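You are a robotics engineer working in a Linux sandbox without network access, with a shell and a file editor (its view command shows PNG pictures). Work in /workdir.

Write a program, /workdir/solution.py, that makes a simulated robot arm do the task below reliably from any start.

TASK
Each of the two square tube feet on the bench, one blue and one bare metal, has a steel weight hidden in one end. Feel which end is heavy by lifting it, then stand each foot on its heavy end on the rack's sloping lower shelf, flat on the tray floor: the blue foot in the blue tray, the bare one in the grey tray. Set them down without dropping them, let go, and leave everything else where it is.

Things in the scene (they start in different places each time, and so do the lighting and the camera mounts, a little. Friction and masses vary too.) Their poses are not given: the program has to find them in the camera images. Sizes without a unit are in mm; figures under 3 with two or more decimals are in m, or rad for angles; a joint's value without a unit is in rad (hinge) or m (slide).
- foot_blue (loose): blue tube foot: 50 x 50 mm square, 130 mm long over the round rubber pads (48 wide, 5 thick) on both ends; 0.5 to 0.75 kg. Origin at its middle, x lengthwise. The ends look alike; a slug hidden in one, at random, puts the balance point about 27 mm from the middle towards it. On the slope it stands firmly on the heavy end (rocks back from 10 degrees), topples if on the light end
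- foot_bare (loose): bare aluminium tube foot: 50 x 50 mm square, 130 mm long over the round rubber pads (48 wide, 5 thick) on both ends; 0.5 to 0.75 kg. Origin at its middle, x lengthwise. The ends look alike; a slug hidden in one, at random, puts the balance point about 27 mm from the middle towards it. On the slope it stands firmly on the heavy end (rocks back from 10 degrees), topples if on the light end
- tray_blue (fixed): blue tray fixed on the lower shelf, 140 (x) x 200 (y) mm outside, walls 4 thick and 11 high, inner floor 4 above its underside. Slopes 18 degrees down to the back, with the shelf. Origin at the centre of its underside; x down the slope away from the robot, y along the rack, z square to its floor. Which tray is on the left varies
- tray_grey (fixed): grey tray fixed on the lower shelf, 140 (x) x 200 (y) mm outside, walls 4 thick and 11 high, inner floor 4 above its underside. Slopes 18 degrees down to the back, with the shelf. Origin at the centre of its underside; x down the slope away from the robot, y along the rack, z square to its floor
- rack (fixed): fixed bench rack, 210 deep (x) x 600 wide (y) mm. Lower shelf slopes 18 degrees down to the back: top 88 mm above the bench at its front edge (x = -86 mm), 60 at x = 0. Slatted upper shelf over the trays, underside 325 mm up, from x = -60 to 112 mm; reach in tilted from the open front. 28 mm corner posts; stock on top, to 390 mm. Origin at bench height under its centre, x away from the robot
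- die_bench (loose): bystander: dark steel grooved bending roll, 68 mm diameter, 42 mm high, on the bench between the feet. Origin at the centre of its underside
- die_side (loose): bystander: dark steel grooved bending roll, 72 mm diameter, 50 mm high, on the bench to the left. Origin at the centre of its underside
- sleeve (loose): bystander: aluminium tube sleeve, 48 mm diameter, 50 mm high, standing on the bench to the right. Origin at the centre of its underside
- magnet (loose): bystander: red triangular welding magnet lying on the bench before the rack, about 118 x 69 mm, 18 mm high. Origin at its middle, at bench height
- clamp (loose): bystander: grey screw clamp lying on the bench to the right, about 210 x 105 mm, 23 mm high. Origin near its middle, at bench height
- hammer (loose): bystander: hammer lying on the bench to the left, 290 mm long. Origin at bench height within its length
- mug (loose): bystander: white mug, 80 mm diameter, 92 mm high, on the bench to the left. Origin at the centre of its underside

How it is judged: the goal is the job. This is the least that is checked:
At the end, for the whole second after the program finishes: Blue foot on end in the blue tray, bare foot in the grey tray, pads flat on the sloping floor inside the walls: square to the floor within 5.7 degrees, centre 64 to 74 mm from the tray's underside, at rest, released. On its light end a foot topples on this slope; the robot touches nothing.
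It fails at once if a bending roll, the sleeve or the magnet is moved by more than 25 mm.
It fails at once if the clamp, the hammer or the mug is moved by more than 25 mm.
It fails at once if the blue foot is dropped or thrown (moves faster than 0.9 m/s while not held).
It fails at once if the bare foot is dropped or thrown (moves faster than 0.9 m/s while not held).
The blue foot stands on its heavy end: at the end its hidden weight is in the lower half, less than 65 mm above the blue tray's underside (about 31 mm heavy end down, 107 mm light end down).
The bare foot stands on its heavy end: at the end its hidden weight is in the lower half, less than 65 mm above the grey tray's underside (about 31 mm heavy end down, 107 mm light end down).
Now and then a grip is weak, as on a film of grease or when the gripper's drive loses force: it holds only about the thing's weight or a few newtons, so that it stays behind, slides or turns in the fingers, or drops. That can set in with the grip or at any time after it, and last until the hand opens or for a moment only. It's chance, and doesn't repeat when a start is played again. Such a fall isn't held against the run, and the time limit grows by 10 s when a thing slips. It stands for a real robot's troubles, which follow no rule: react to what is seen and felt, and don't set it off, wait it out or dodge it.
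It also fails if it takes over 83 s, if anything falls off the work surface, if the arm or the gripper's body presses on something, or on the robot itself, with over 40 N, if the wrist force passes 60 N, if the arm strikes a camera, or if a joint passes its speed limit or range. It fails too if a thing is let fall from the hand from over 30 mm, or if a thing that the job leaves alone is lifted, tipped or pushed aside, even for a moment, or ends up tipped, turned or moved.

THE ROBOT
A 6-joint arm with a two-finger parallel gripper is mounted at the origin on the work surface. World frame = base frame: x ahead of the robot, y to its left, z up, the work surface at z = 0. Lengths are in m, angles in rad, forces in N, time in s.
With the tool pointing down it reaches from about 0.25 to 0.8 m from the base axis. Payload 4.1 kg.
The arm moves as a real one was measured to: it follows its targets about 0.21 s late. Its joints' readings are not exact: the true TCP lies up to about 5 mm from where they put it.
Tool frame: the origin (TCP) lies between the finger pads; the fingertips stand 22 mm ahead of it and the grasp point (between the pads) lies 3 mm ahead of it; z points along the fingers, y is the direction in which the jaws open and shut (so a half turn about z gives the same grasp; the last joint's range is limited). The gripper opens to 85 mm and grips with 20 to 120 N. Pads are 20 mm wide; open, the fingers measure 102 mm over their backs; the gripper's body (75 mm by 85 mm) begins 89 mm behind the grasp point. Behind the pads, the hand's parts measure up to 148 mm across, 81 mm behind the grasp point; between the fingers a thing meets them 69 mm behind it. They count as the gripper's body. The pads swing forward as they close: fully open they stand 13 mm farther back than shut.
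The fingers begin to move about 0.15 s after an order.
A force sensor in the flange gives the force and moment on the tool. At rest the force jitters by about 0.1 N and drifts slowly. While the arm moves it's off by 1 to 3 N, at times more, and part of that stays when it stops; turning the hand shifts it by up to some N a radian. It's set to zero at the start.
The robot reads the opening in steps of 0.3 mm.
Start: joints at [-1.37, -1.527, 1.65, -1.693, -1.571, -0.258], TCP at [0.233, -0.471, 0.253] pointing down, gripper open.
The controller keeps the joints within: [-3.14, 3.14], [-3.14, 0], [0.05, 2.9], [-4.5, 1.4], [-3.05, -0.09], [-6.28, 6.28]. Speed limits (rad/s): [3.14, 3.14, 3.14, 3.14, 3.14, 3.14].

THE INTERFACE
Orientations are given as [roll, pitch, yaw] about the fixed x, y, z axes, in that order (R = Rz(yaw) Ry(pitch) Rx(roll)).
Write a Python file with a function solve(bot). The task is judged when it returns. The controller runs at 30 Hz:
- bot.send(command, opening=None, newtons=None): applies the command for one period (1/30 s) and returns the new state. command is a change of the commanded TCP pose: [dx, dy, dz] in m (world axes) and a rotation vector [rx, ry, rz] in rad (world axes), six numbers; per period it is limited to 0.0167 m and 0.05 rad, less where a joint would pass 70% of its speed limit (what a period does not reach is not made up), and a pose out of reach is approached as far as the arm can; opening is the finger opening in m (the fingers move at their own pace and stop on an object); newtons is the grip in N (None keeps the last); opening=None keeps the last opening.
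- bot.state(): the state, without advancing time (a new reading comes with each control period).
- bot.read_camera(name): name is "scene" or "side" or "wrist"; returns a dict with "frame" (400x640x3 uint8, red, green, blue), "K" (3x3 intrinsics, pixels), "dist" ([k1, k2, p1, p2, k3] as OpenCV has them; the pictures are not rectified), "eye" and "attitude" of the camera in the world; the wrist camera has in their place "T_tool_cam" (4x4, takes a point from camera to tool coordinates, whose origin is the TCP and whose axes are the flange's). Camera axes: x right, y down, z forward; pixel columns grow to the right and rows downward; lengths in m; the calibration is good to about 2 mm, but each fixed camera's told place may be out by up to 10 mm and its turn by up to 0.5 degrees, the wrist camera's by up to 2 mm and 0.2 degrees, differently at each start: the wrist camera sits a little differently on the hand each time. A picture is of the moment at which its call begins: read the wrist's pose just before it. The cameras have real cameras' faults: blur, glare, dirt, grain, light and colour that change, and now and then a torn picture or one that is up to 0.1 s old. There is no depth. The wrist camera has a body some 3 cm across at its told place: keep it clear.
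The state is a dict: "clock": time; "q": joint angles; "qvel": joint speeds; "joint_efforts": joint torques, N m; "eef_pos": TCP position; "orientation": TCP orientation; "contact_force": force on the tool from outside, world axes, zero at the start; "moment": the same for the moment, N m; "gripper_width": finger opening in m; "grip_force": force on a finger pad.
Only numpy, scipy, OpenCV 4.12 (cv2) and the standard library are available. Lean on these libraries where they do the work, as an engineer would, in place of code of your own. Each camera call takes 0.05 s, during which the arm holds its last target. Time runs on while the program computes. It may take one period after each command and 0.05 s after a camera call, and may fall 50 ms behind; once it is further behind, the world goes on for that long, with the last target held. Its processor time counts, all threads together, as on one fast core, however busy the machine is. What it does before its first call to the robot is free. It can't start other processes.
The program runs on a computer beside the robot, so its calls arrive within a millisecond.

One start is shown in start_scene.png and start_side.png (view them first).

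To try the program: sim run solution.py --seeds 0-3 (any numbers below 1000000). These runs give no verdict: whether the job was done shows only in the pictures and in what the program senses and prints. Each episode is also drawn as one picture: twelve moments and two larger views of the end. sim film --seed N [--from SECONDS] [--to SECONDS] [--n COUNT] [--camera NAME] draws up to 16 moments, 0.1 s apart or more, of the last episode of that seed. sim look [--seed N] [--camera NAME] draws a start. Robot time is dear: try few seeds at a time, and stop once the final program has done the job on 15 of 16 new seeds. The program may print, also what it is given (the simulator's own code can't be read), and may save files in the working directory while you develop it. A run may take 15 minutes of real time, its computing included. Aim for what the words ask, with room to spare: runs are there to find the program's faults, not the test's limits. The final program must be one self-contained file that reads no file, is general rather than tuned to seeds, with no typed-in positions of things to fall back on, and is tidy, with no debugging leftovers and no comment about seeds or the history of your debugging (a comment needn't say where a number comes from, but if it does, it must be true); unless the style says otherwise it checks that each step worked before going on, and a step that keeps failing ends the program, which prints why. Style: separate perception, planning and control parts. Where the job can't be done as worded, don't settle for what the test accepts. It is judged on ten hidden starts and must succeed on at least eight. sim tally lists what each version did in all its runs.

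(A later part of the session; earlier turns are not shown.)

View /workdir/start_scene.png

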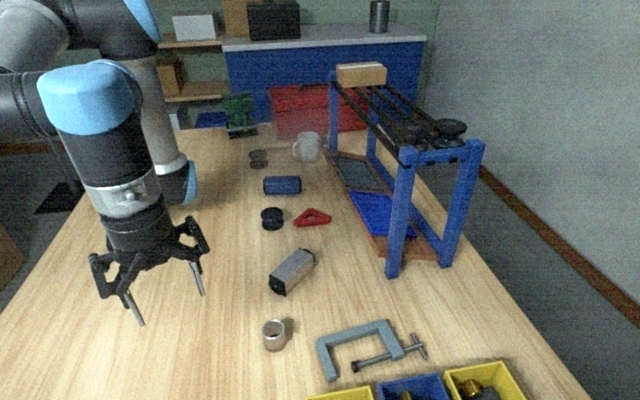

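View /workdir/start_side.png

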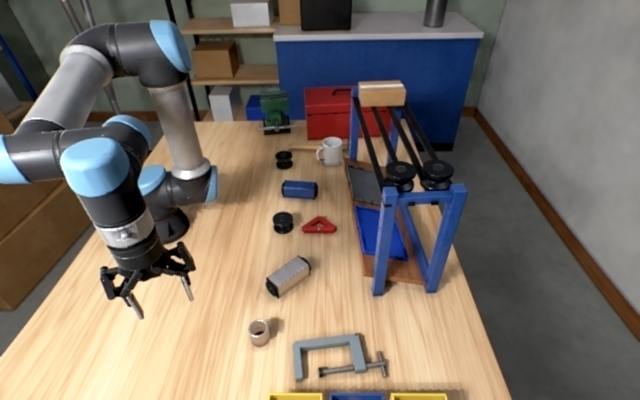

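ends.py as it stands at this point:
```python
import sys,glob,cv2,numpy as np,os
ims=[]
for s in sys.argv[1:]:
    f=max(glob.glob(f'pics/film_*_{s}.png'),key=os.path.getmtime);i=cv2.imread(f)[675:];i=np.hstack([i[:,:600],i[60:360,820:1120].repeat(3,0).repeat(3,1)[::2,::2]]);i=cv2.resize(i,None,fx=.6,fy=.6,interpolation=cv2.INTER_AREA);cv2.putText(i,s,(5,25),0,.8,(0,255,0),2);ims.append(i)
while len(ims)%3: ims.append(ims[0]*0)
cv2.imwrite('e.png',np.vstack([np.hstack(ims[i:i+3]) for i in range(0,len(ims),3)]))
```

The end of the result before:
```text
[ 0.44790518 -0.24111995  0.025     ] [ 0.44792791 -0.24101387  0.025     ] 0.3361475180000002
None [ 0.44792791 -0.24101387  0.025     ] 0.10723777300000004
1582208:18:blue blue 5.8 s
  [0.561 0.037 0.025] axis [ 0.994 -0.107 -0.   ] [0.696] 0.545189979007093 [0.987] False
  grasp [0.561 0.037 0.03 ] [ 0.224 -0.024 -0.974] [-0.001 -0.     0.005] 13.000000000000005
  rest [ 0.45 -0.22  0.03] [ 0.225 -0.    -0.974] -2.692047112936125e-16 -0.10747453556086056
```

```bash
cd /workdir && sim run solution.py --seeds 100-107 | grep -v -e drawn -e printed -e "its tray at"; python3 ends.py 100 101 102 103 104 105 106 107; sim tally | tail -3
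```

```text
seed 100: ran (36.71 s, 0.61 s of it while the program computed)
  peaks (forces smoothed over 0.04 s; joint_speed as a share of its limit): {'wrist_N': 34.38, 'joint_speed': 0.61}
    [ 10.1 s] bare foot weighs 6.3 N and balances -25 mm from its middle
    [ 14.7 s] bare foot weighs 6.4 N and balances +23 mm from its middle
    [ 20.5 s] bare foot stands in its tray
    [ 24.8 s] blue foot weighs 6.5 N and balances -27 mm from its middle
    [ 29.5 s] blue foot weighs 6.8 N and balances +15 mm from its middle
    [ 35.4 s] blue foot stands in its tray
    [ 35.4 s] both feet stand on their heavy ends in their trays
seed 101: ran (44.08 s, 0.82 s of it while the program computed)
  peaks (forces smoothed over 0.04 s; joint_speed as a share of its limit): {'wrist_N': 30.88, 'joint_speed': 0.57}
    [ 10.2 s] blue foot slipped as it was lifted
    [ 15.7 s] blue foot weighs 6.7 N and balances -25 mm from its middle
    [ 20.3 s] blue foot weighs 6.7 N and balances +24 mm from its middle
    [ 23.7 s] blue foot: it slipped in the fingers
    [ 28.1 s] blue foot stands in its tray
    [ 32.3 s] bare foot weighs 6.7 N and balances -23 mm from its middle
    [ 36.9 s] bare foot weighs 6.8 N and balances +20 mm from its middle
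    [ 42.7 s] bare foot stands in its tray
    [ 42.7 s] both feet stand on their heavy ends in their trays
seed 102: ran (50.18 s, 1.16 s of it while the program computed)
  peaks (forces smoothed over 0.04 s; joint_speed as a share of its limit): {'wrist_N': 21.43, 'joint_speed': 0.61}
    [ 10.3 s] bare foot weighs 6.8 N and balances -30 mm from its middle
    [ 14.8 s] bare foot weighs 6.0 N and balances +27 mm from its middle
    [ 20.5 s] bare foot stands in its tray
    [ 25.1 s] blue foot weighs 6.8 N and balances +24 mm from its middle
    [ 28.9 s] blue foot: it slipped in the fingers
    [ 35.9 s] tipping the foot by 16 degrees to set it square
    [ 37.6 s] blue foot put down on the bench
    [ 43.1 s] blue foot weighs 6.8 N and balances +24 mm from its middle
    [ 48.8 s] blue foot stands in its tray
    [ 48.8 s] both feet stand on their heavy ends in their trays
seed 103: ran (35.54 s, 0.53 s of it while the program computed)
  peaks (forces smoothed over 0.04 s; joint_speed as a share of its limit): {'wrist_N': 15.24, 'joint_speed': 0.6}
    [ 10.6 s] bare foot weighs 7.2 N and balances +25 mm from its middle
    [ 17.7 s] bare foot stands in its tray
    [ 22.6 s] blue foot slipped as it was lifted
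    [ 27.7 s] blue foot weighs 6.5 N and balances +18 mm from its middle
    [ 34.2 s] blue foot stands in its tray
    [ 34.2 s] both feet stand on their heavy ends in their trays
seed 104: ran (44.03 s, 0.39 s of it while the program computed)
  peaks (forces smoothed over 0.04 s; joint_speed as a share of its limit): {'wrist_N': 30.43, 'joint_speed': 0.61}
    [ 10.2 s] blue foot weighs 6.2 N and balances -24 mm from its middle
    [ 16.0 s] blue foot slipped as it was lifted
    [ 21.6 s] blue foot weighs 6.5 N and balances +24 mm from its middle
    [ 27.6 s] blue foot stands in its tray
    [ 32.2 s] bare foot weighs 7.1 N and balances -28 mm from its middle
    [ 36.8 s] bare foot weighs 6.9 N and balances +27 mm from its middle
    [ 42.7 s] bare foot stands in its tray
    [ 42.7 s] both feet stand on their heavy ends in their trays
seed 105: ran (35.58 s, 0.64 s of it while the program computed)
  peaks (forces smoothed over 0.04 s; joint_speed as a share of its limit): {'wrist_N': 35.72, 'joint_speed': 0.61}
    [ 10.9 s] bare foot weighs 6.4 N and balances -28 mm from its middle
    [ 15.5 s] bare foot weighs 6.0 N and balances +22 mm from its middle
    [ 22.0 s] bare foot stands in its tray
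    [ 26.6 s] blue foot weighs 5.5 N and balances +29 mm from its middle
    [ 34.2 s] blue foot stands in its tray
    [ 34.2 s] both feet stand on their heavy ends in their trays
seed 106: ran (43.29 s, 0.44 s of it while the program computed)
  peaks (forces smoothed over 0.04 s; joint_speed as a share of its limit): {'wrist_N': 25.42, 'joint_speed': 0.6}
    [ 10.0 s] bare foot weighs 6.7 N and balances +19 mm from its middle
    [ 18.1 s] bare foot stands in its tray
    [ 22.9 s] blue foot slipped as it was lifted
    [ 28.4 s] blue foot weighs 6.1 N and balances -28 mm from its middle
    [ 32.9 s] blue foot weighs 5.7 N and balances +25 mm from its middle
    [ 41.9 s] blue foot stands in its tray
    [ 41.9 s] both feet stand on their heavy ends in their trays
seed 107: ran (35.77 s, 0.57 s of it while the program computed)
  peaks (forces smoothed over 0.04 s; joint_speed as a share of its limit): {'wrist_N': 22.99, 'joint_speed': 0.57}
    [ 10.8 s] blue foot weighs 7.3 N and balances -28 mm from its middle
    [ 15.3 s] blue foot weighs 7.4 N and balances +27 mm from its middle
    [ 22.4 s] blue foot stands in its tray
    [ 27.1 s] bare foot weighs 6.6 N and balances +27 mm from its middle
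    [ 34.4 s] bare foot stands in its tray
    [ 34.4 s] both feet stand on their heavy ends in their trays
8 run
version 15, devf.py: 1 runs, on seeds 25; peak wrist force 35 N, highest fall 37 mm, largest shift of a thing to be left alone 482 mm
version 16, devf.py: 1 runs, on seeds 26; peak wrist force 26 N, highest fall 5 mm, largest shift of a thing to be left alone 485 mm
version 17, solution.py as it stands: 8 runs, on seeds 100-107; peak wrist force 36 N, highest fall 4 mm, largest shift of a thing to be left alone 541 mm
```

View /workdir/e.png

```bash
cd /workdir && ls -t pics | head -8; cp $(ls -t pics/film_*_102.png | head -1) m.png; sim look --help; sim film --help
```

View /workdir/m.png

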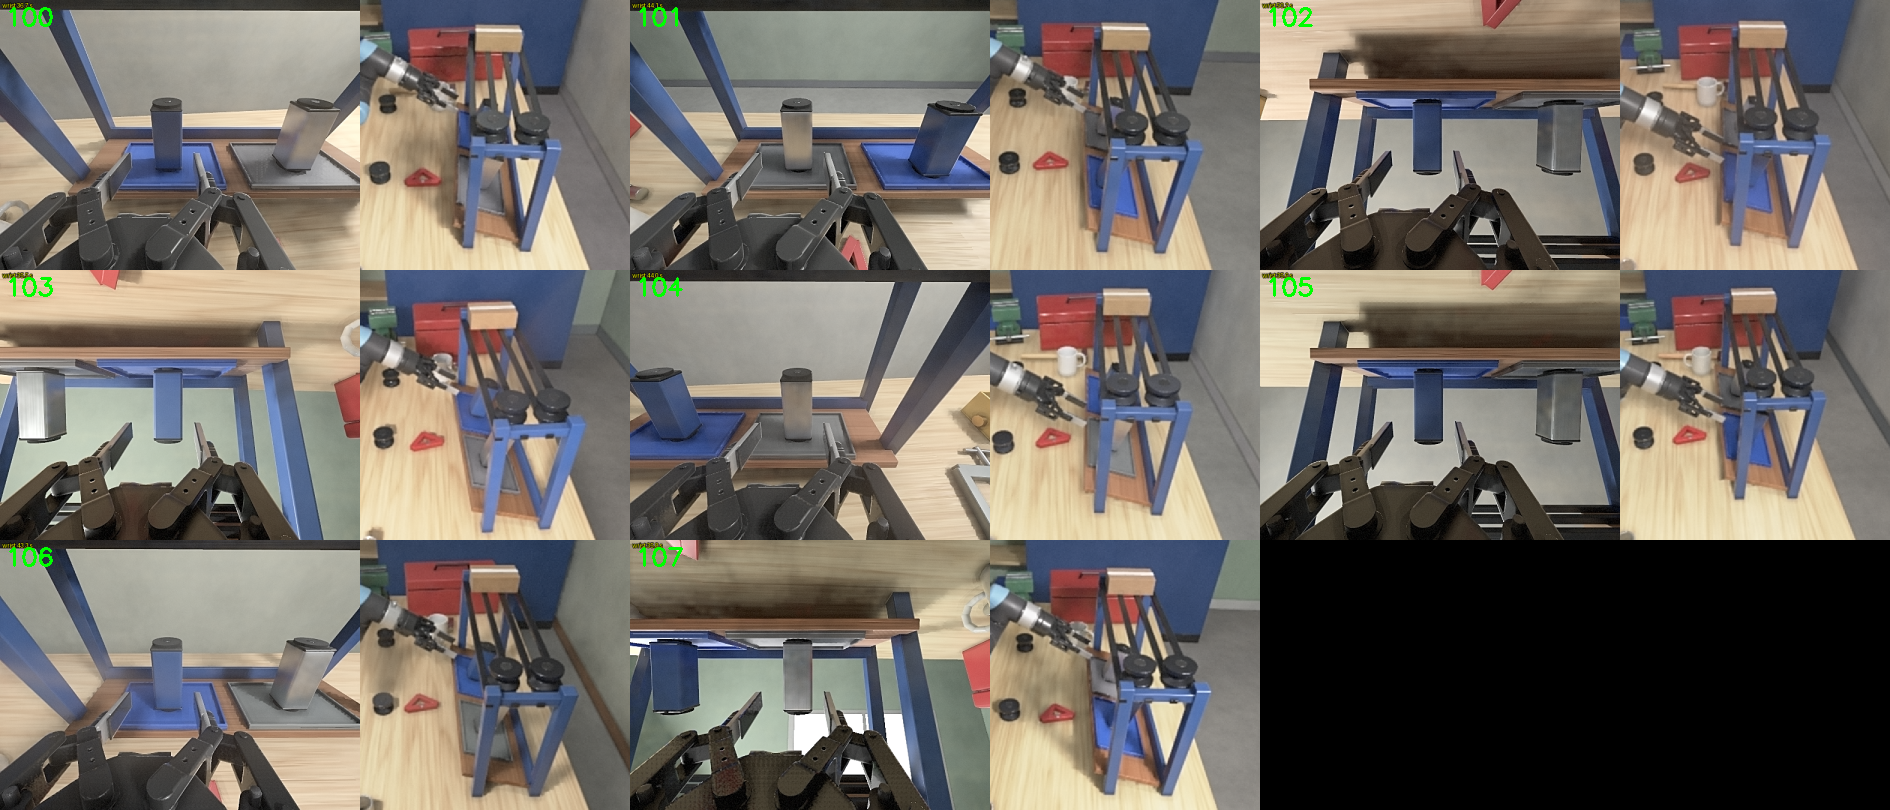

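```text
film_46_107.png
film_46_106.png
film_46_105.png
film_46_104.png
film_46_103.png
film_46_102.png
film_46_101.png
film_46_100.png
usage: sim look [-h] [--seed SEED] [--camera CAMERA]

options:
  -h, --help       show this help message and exit
  --seed SEED
  --camera CAMERA
usage: sim film [-h] [--seed SEED] [--from START] [--to STOP] [--n N]
                [--camera CAMERA]

options:
  -h, --help       show this help message and exit
  --seed SEED
  --from START
  --to STOP
  --n N
  --camera CAMERA
```

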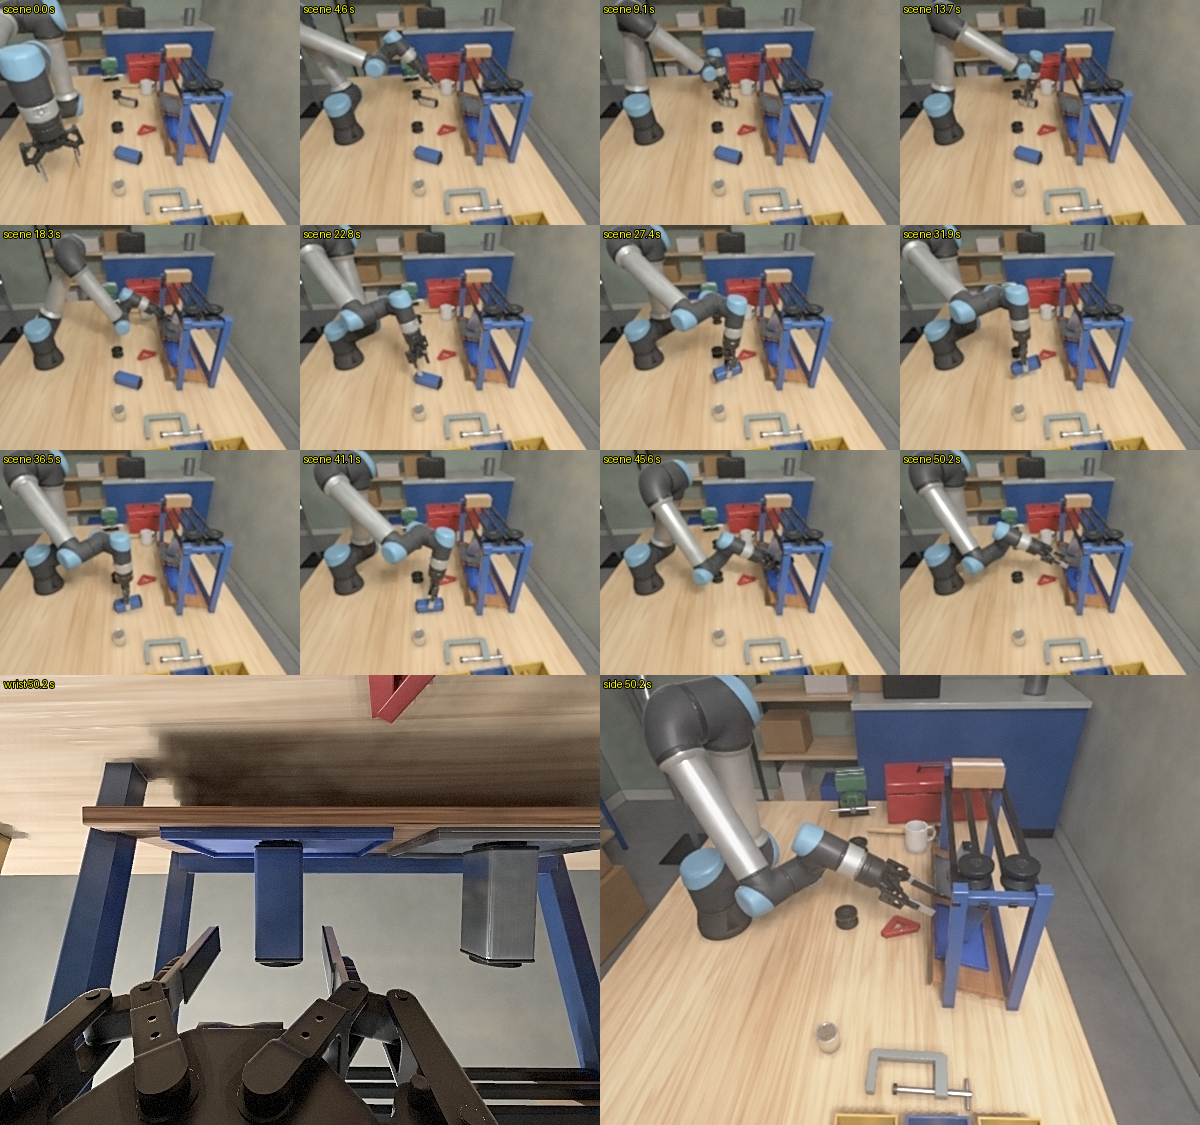

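```bash
cd /workdir && sim run solution.py --seeds 108-115 | grep -v -e drawn -e printed -e "its tray at"; python3 ends.py 108 109 110 111 112 113 114 115; sim tally | tail -2
```

```text
seed 108: ran (41.33 s, 0.55 s of it while the program computed)
  peaks (forces smoothed over 0.04 s; joint_speed as a share of its limit): {'wrist_N': 24.95, 'joint_speed': 0.57}
    [ 10.5 s] blue foot slipped as it was lifted
    [ 15.8 s] blue foot weighs 5.9 N and balances +22 mm from its middle
    [ 23.1 s] blue foot stands in its tray
    [ 27.7 s] bare foot weighs 6.4 N and balances -26 mm from its middle
    [ 32.3 s] bare foot weighs 6.5 N and balances +22 mm from its middle
    [ 40.0 s] bare foot stands in its tray
    [ 40.0 s] both feet stand on their heavy ends in their trays
seed 109: ran (49.54 s, 0.64 s of it while the program computed)
  peaks (forces smoothed over 0.04 s; joint_speed as a share of its limit): {'wrist_N': 34.14, 'joint_speed': 0.61}
    [ 10.1 s] blue foot weighs 5.6 N and balances -24 mm from its middle
    [ 14.7 s] blue foot slipped as it was lifted
    [ 20.2 s] blue foot weighs 6.1 N and balances +25 mm from its middle
    [ 25.7 s] blue foot stands in its tray
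    [ 30.4 s] bare foot weighs 4.2 N and balances -42 mm from its middle
    [ 35.7 s] bare foot weighs 7.2 N and balances -28 mm from its middle
    [ 40.3 s] bare foot weighs 6.6 N and balances +27 mm from its middle
    [ 48.2 s] bare foot stands in its tray
    [ 48.2 s] both feet stand on their heavy ends in their trays
seed 110: ran (35.14 s, 0.61 s of it while the program computed)
  peaks (forces smoothed over 0.04 s; joint_speed as a share of its limit): {'wrist_N': 27.67, 'joint_speed': 0.57}
    [ 10.6 s] bare foot weighs 7.0 N and balances -27 mm from its middle
    [ 15.1 s] bare foot weighs 6.5 N and balances +33 mm from its middle
    [ 21.8 s] bare foot stands in its tray
    [ 26.1 s] blue foot weighs 6.7 N and balances +20 mm from its middle
    [ 33.8 s] blue foot stands in its tray
    [ 33.8 s] both feet stand on their heavy ends in their trays
seed 111: ran (35.26 s, 0.54 s of it while the program computed)
  peaks (forces smoothed over 0.04 s; joint_speed as a share of its limit): {'wrist_N': 21.01, 'joint_speed': 0.61}
    [ 10.6 s] blue foot weighs 7.1 N and balances -27 mm from its middle
    [ 15.9 s] blue foot weighs 6.8 N and balances +24 mm from its middle
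    [ 22.4 s] blue foot stands in its tray
    [ 26.8 s] bare foot weighs 5.8 N and balances +27 mm from its middle
    [ 33.9 s] bare foot stands in its tray
    [ 33.9 s] both feet stand on their heavy ends in their trays
seed 112: ran (36.51 s, 0.51 s of it while the program computed)
  peaks (forces smoothed over 0.04 s; joint_speed as a share of its limit): {'wrist_N': 16.09, 'joint_speed': 0.61}
    [ 10.6 s] blue foot weighs 5.8 N and balances +24 mm from its middle
    [ 17.6 s] blue foot stands in its tray
    [ 22.2 s] bare foot weighs 7.0 N and balances -30 mm from its middle
    [ 26.8 s] bare foot weighs 6.9 N and balances +28 mm from its middle
    [ 35.2 s] bare foot stands in its tray
    [ 35.2 s] both feet stand on their heavy ends in their trays
seed 113: ran (34.19 s, 0.56 s of it while the program computed)
  peaks (forces smoothed over 0.04 s; joint_speed as a share of its limit): {'wrist_N': 32.28, 'joint_speed': 0.61}
    [ 10.4 s] bare foot weighs 6.6 N and balances -30 mm from its middle
    [ 15.0 s] bare foot weighs 6.5 N and balances +24 mm from its middle
    [ 21.2 s] bare foot stands in its tray
    [ 25.7 s] blue foot weighs 6.3 N and balances +25 mm from its middle
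    [ 32.8 s] blue foot stands in its tray
    [ 32.8 s] both feet stand on their heavy ends in their trays
seed 114: ran (34.83 s, 0.6 s of it while the program computed)
  peaks (forces smoothed over 0.04 s; joint_speed as a share of its limit): {'wrist_N': 24.83, 'joint_speed': 0.61}
    [ 10.6 s] blue foot weighs 6.2 N and balances -30 mm from its middle
    [ 15.1 s] blue foot weighs 5.6 N and balances +24 mm from its middle
    [ 21.4 s] blue foot stands in its tray
    [ 25.8 s] bare foot weighs 6.9 N and balances +19 mm from its middle
    [ 33.5 s] bare foot stands in its tray
    [ 33.5 s] both feet stand on their heavy ends in their trays
seed 115: ran (30.07 s, 0.57 s of it while the program computed)
  peaks (forces smoothed over 0.04 s; joint_speed as a share of its limit): {'wrist_N': 24.58, 'joint_speed': 0.61}
    [ 10.8 s] bare foot weighs 6.6 N and balances +21 mm from its middle
    [ 17.9 s] bare foot stands in its tray
    [ 22.5 s] blue foot weighs 6.5 N and balances +21 mm from its middle
    [ 28.7 s] blue foot stands in its tray
    [ 28.7 s] both feet stand on their heavy ends in their trays
8 run
version 16, devf.py: 1 runs, on seeds 26; peak wrist force 26 N, highest fall 5 mm, largest shift of a thing to be left alone 485 mm
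version 17, solution.py as it stands: 16 runs, on seeds 100-115; peak wrist force 36 N, highest fall 4 mm, largest shift of a thing to be left alone 556 mm
```

View /workdir/e.png

```bash
cd /workdir && sim look --seed 100 --camera side; sim film --seed 100 --n 2 --camera side; python3 -c "
import cv2,glob,os
for f in sorted(glob.glob('pics/*'),key=os.path.getmtime)[-3:]: print(f,cv2.imread(f).shape)"
```

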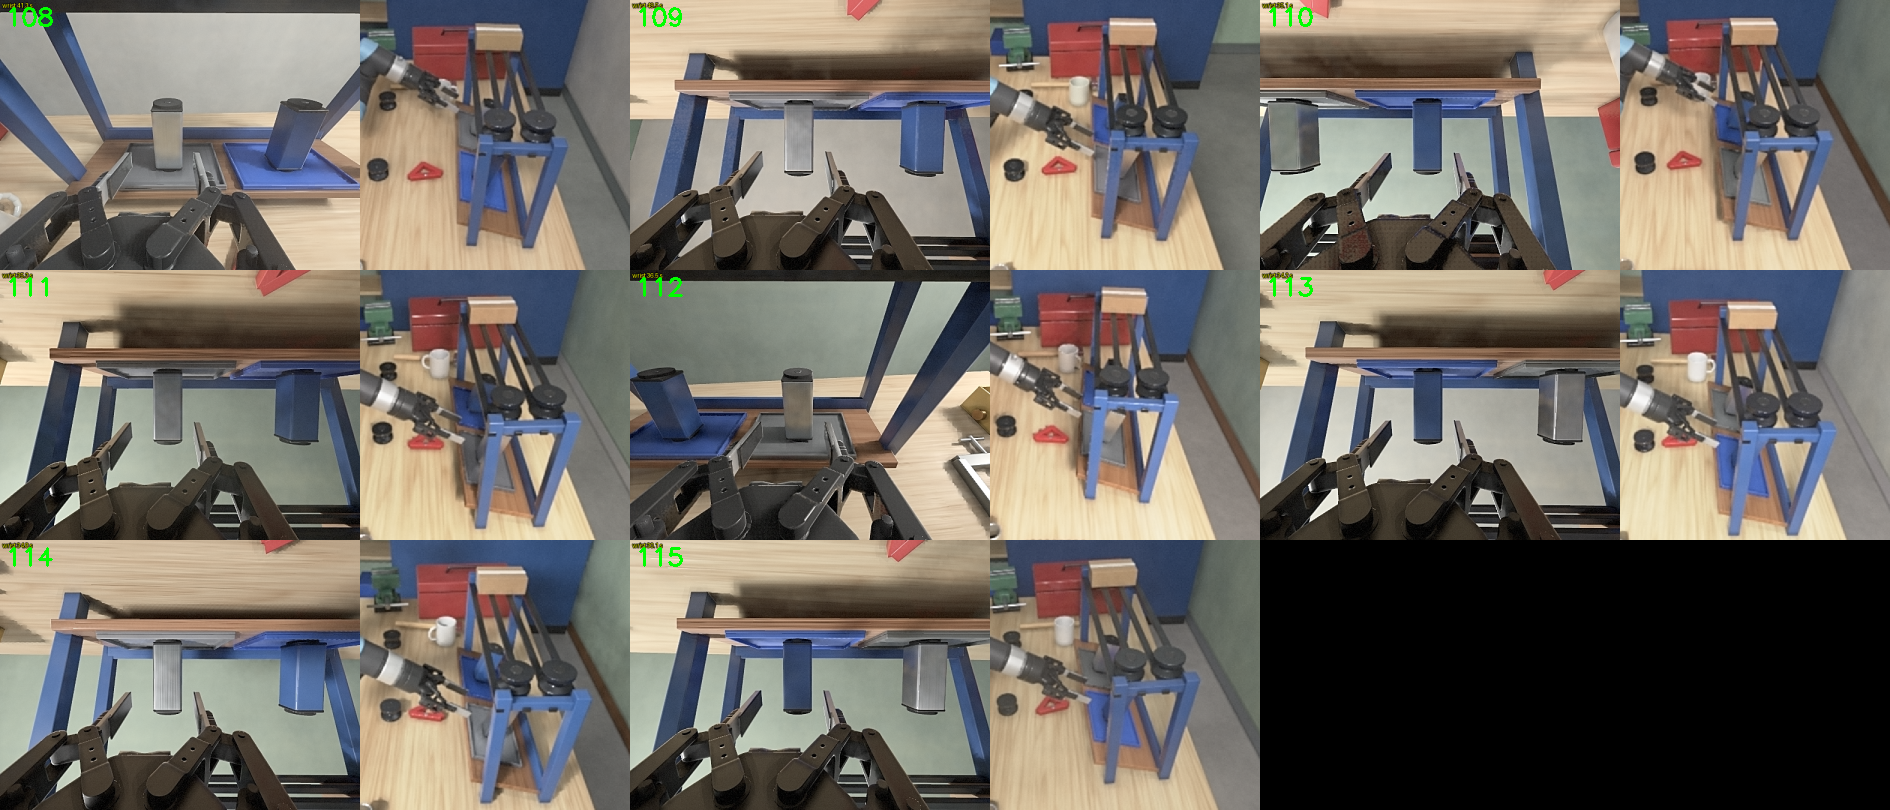

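```text
picture: /workdir/pics/look_8.png
picture: /workdir/pics/part_2_100.png
pics/film_54_115.png (1125, 1200, 3)
pics/look_8.png (400, 640, 3)
pics/part_2_100.png (450, 1200, 3)
```

```bash
cd /workdir && for s in $(seq 101 115); do sim film --seed $s --n 2 --camera side >/dev/null; done; python3 - <<'E'
import cv2,glob,os,numpy as np
T=[]
for s in range(100,116):
    i=cv2.imread(max(glob.glob(f'pics/part_*_{s}.png'),key=os.path.getmtime))
    a,b=[cv2.cvtColor(x,cv2.COLOR_BGR2GRAY).astype(float) for x in (i[:,:600],i[:,600:])]
    b*=np.median(a/(b+1))
    o=np.dstack([b,b,a]).clip(0,255).astype('uint8')[110:450,130:450]
    o=cv2.resize(o,None,fx=1.4,fy=1.4);cv2.putText(o,str(s),(5,25),0,.8,(0,255,0),2);T.append(o)
for k in (0,1): cv2.imwrite(f'm{k}.png',np.vstack([np.hstack(T[8*k+j:8*k+j+4]) for j in (0,4)]))
E
```

View /workdir/m0.png

View /workdir/m1.png

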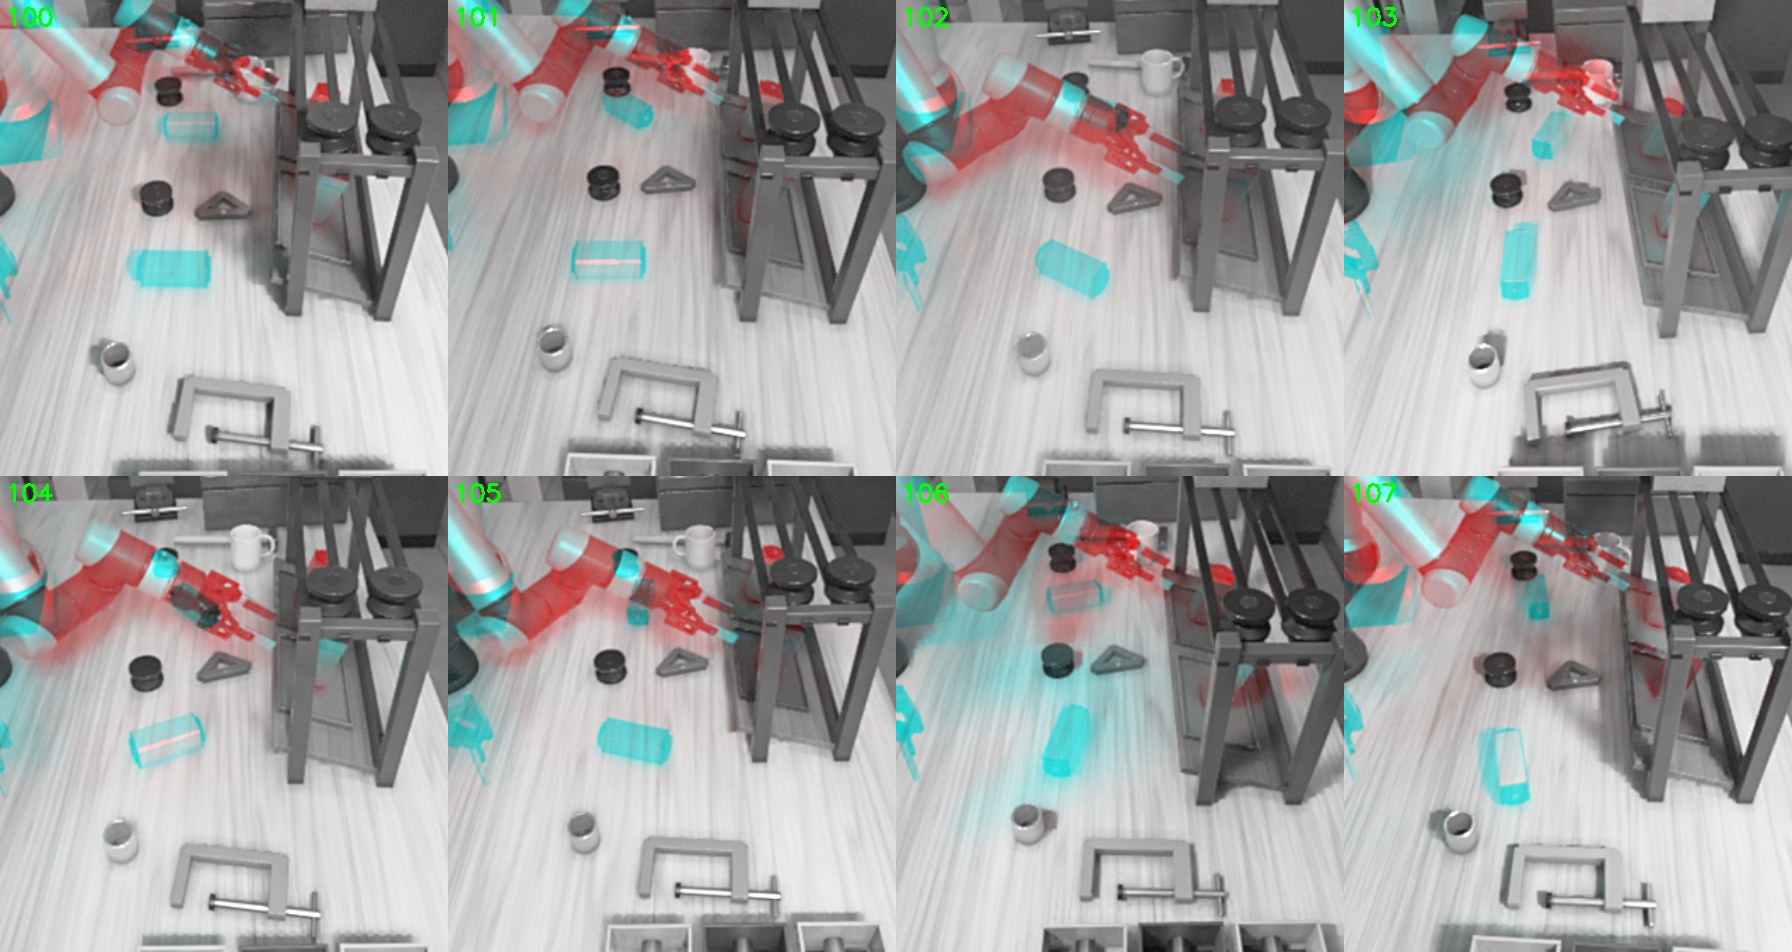

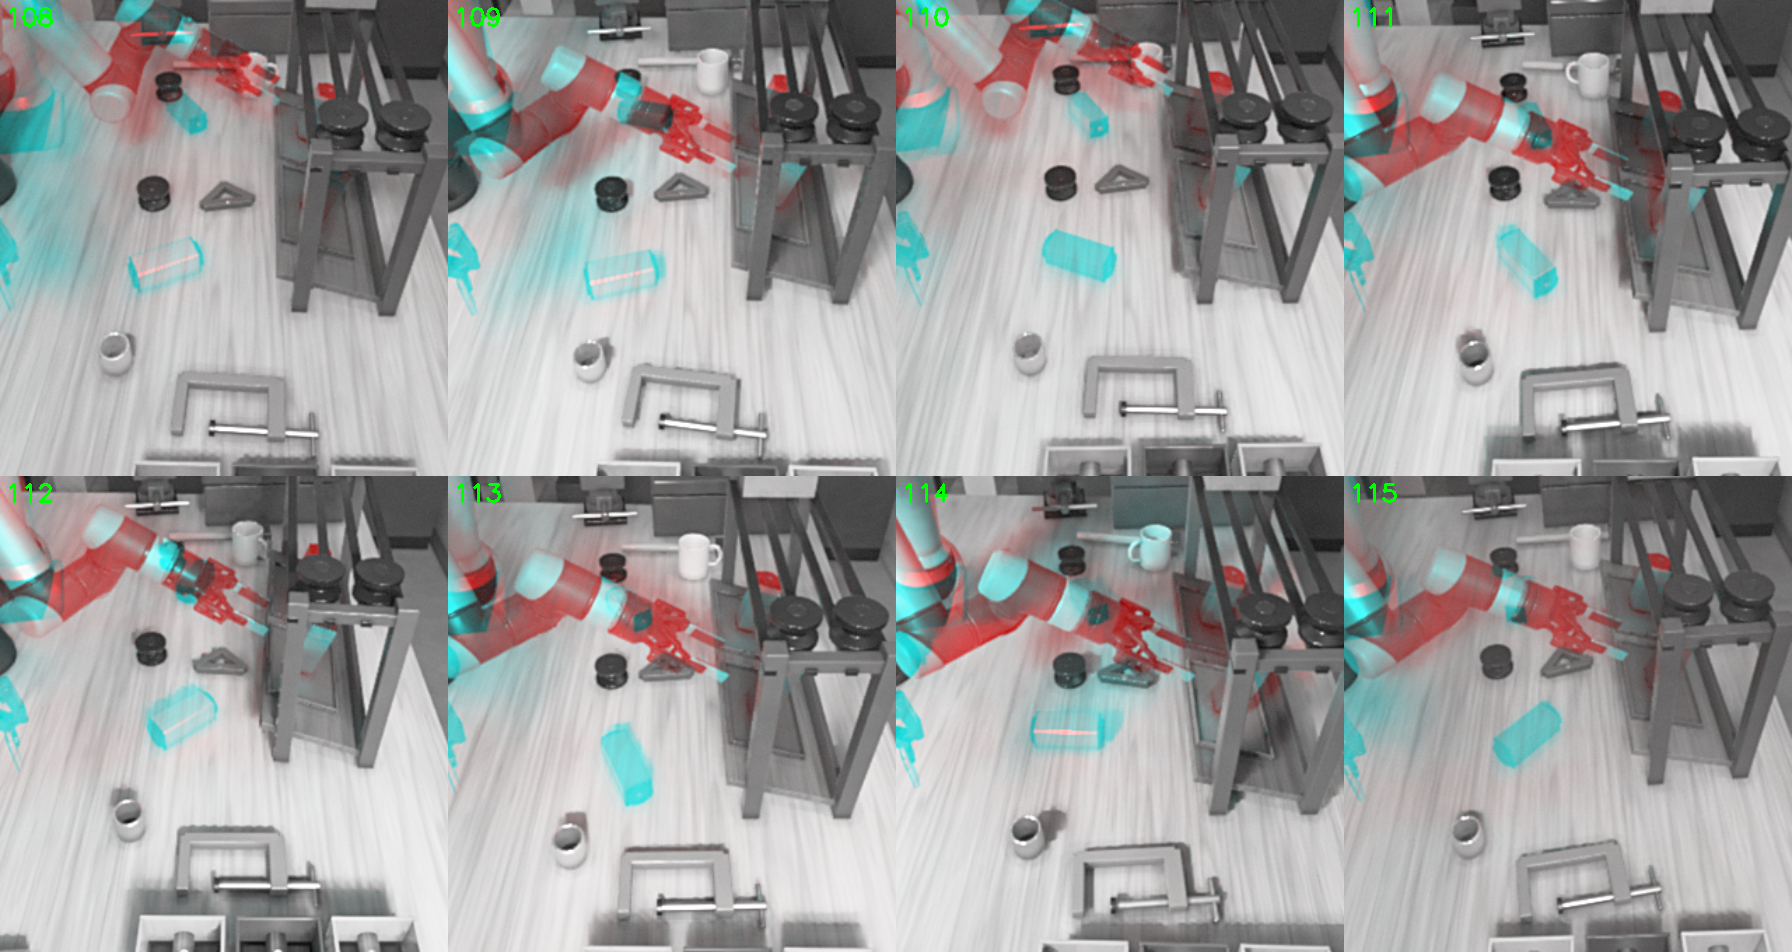

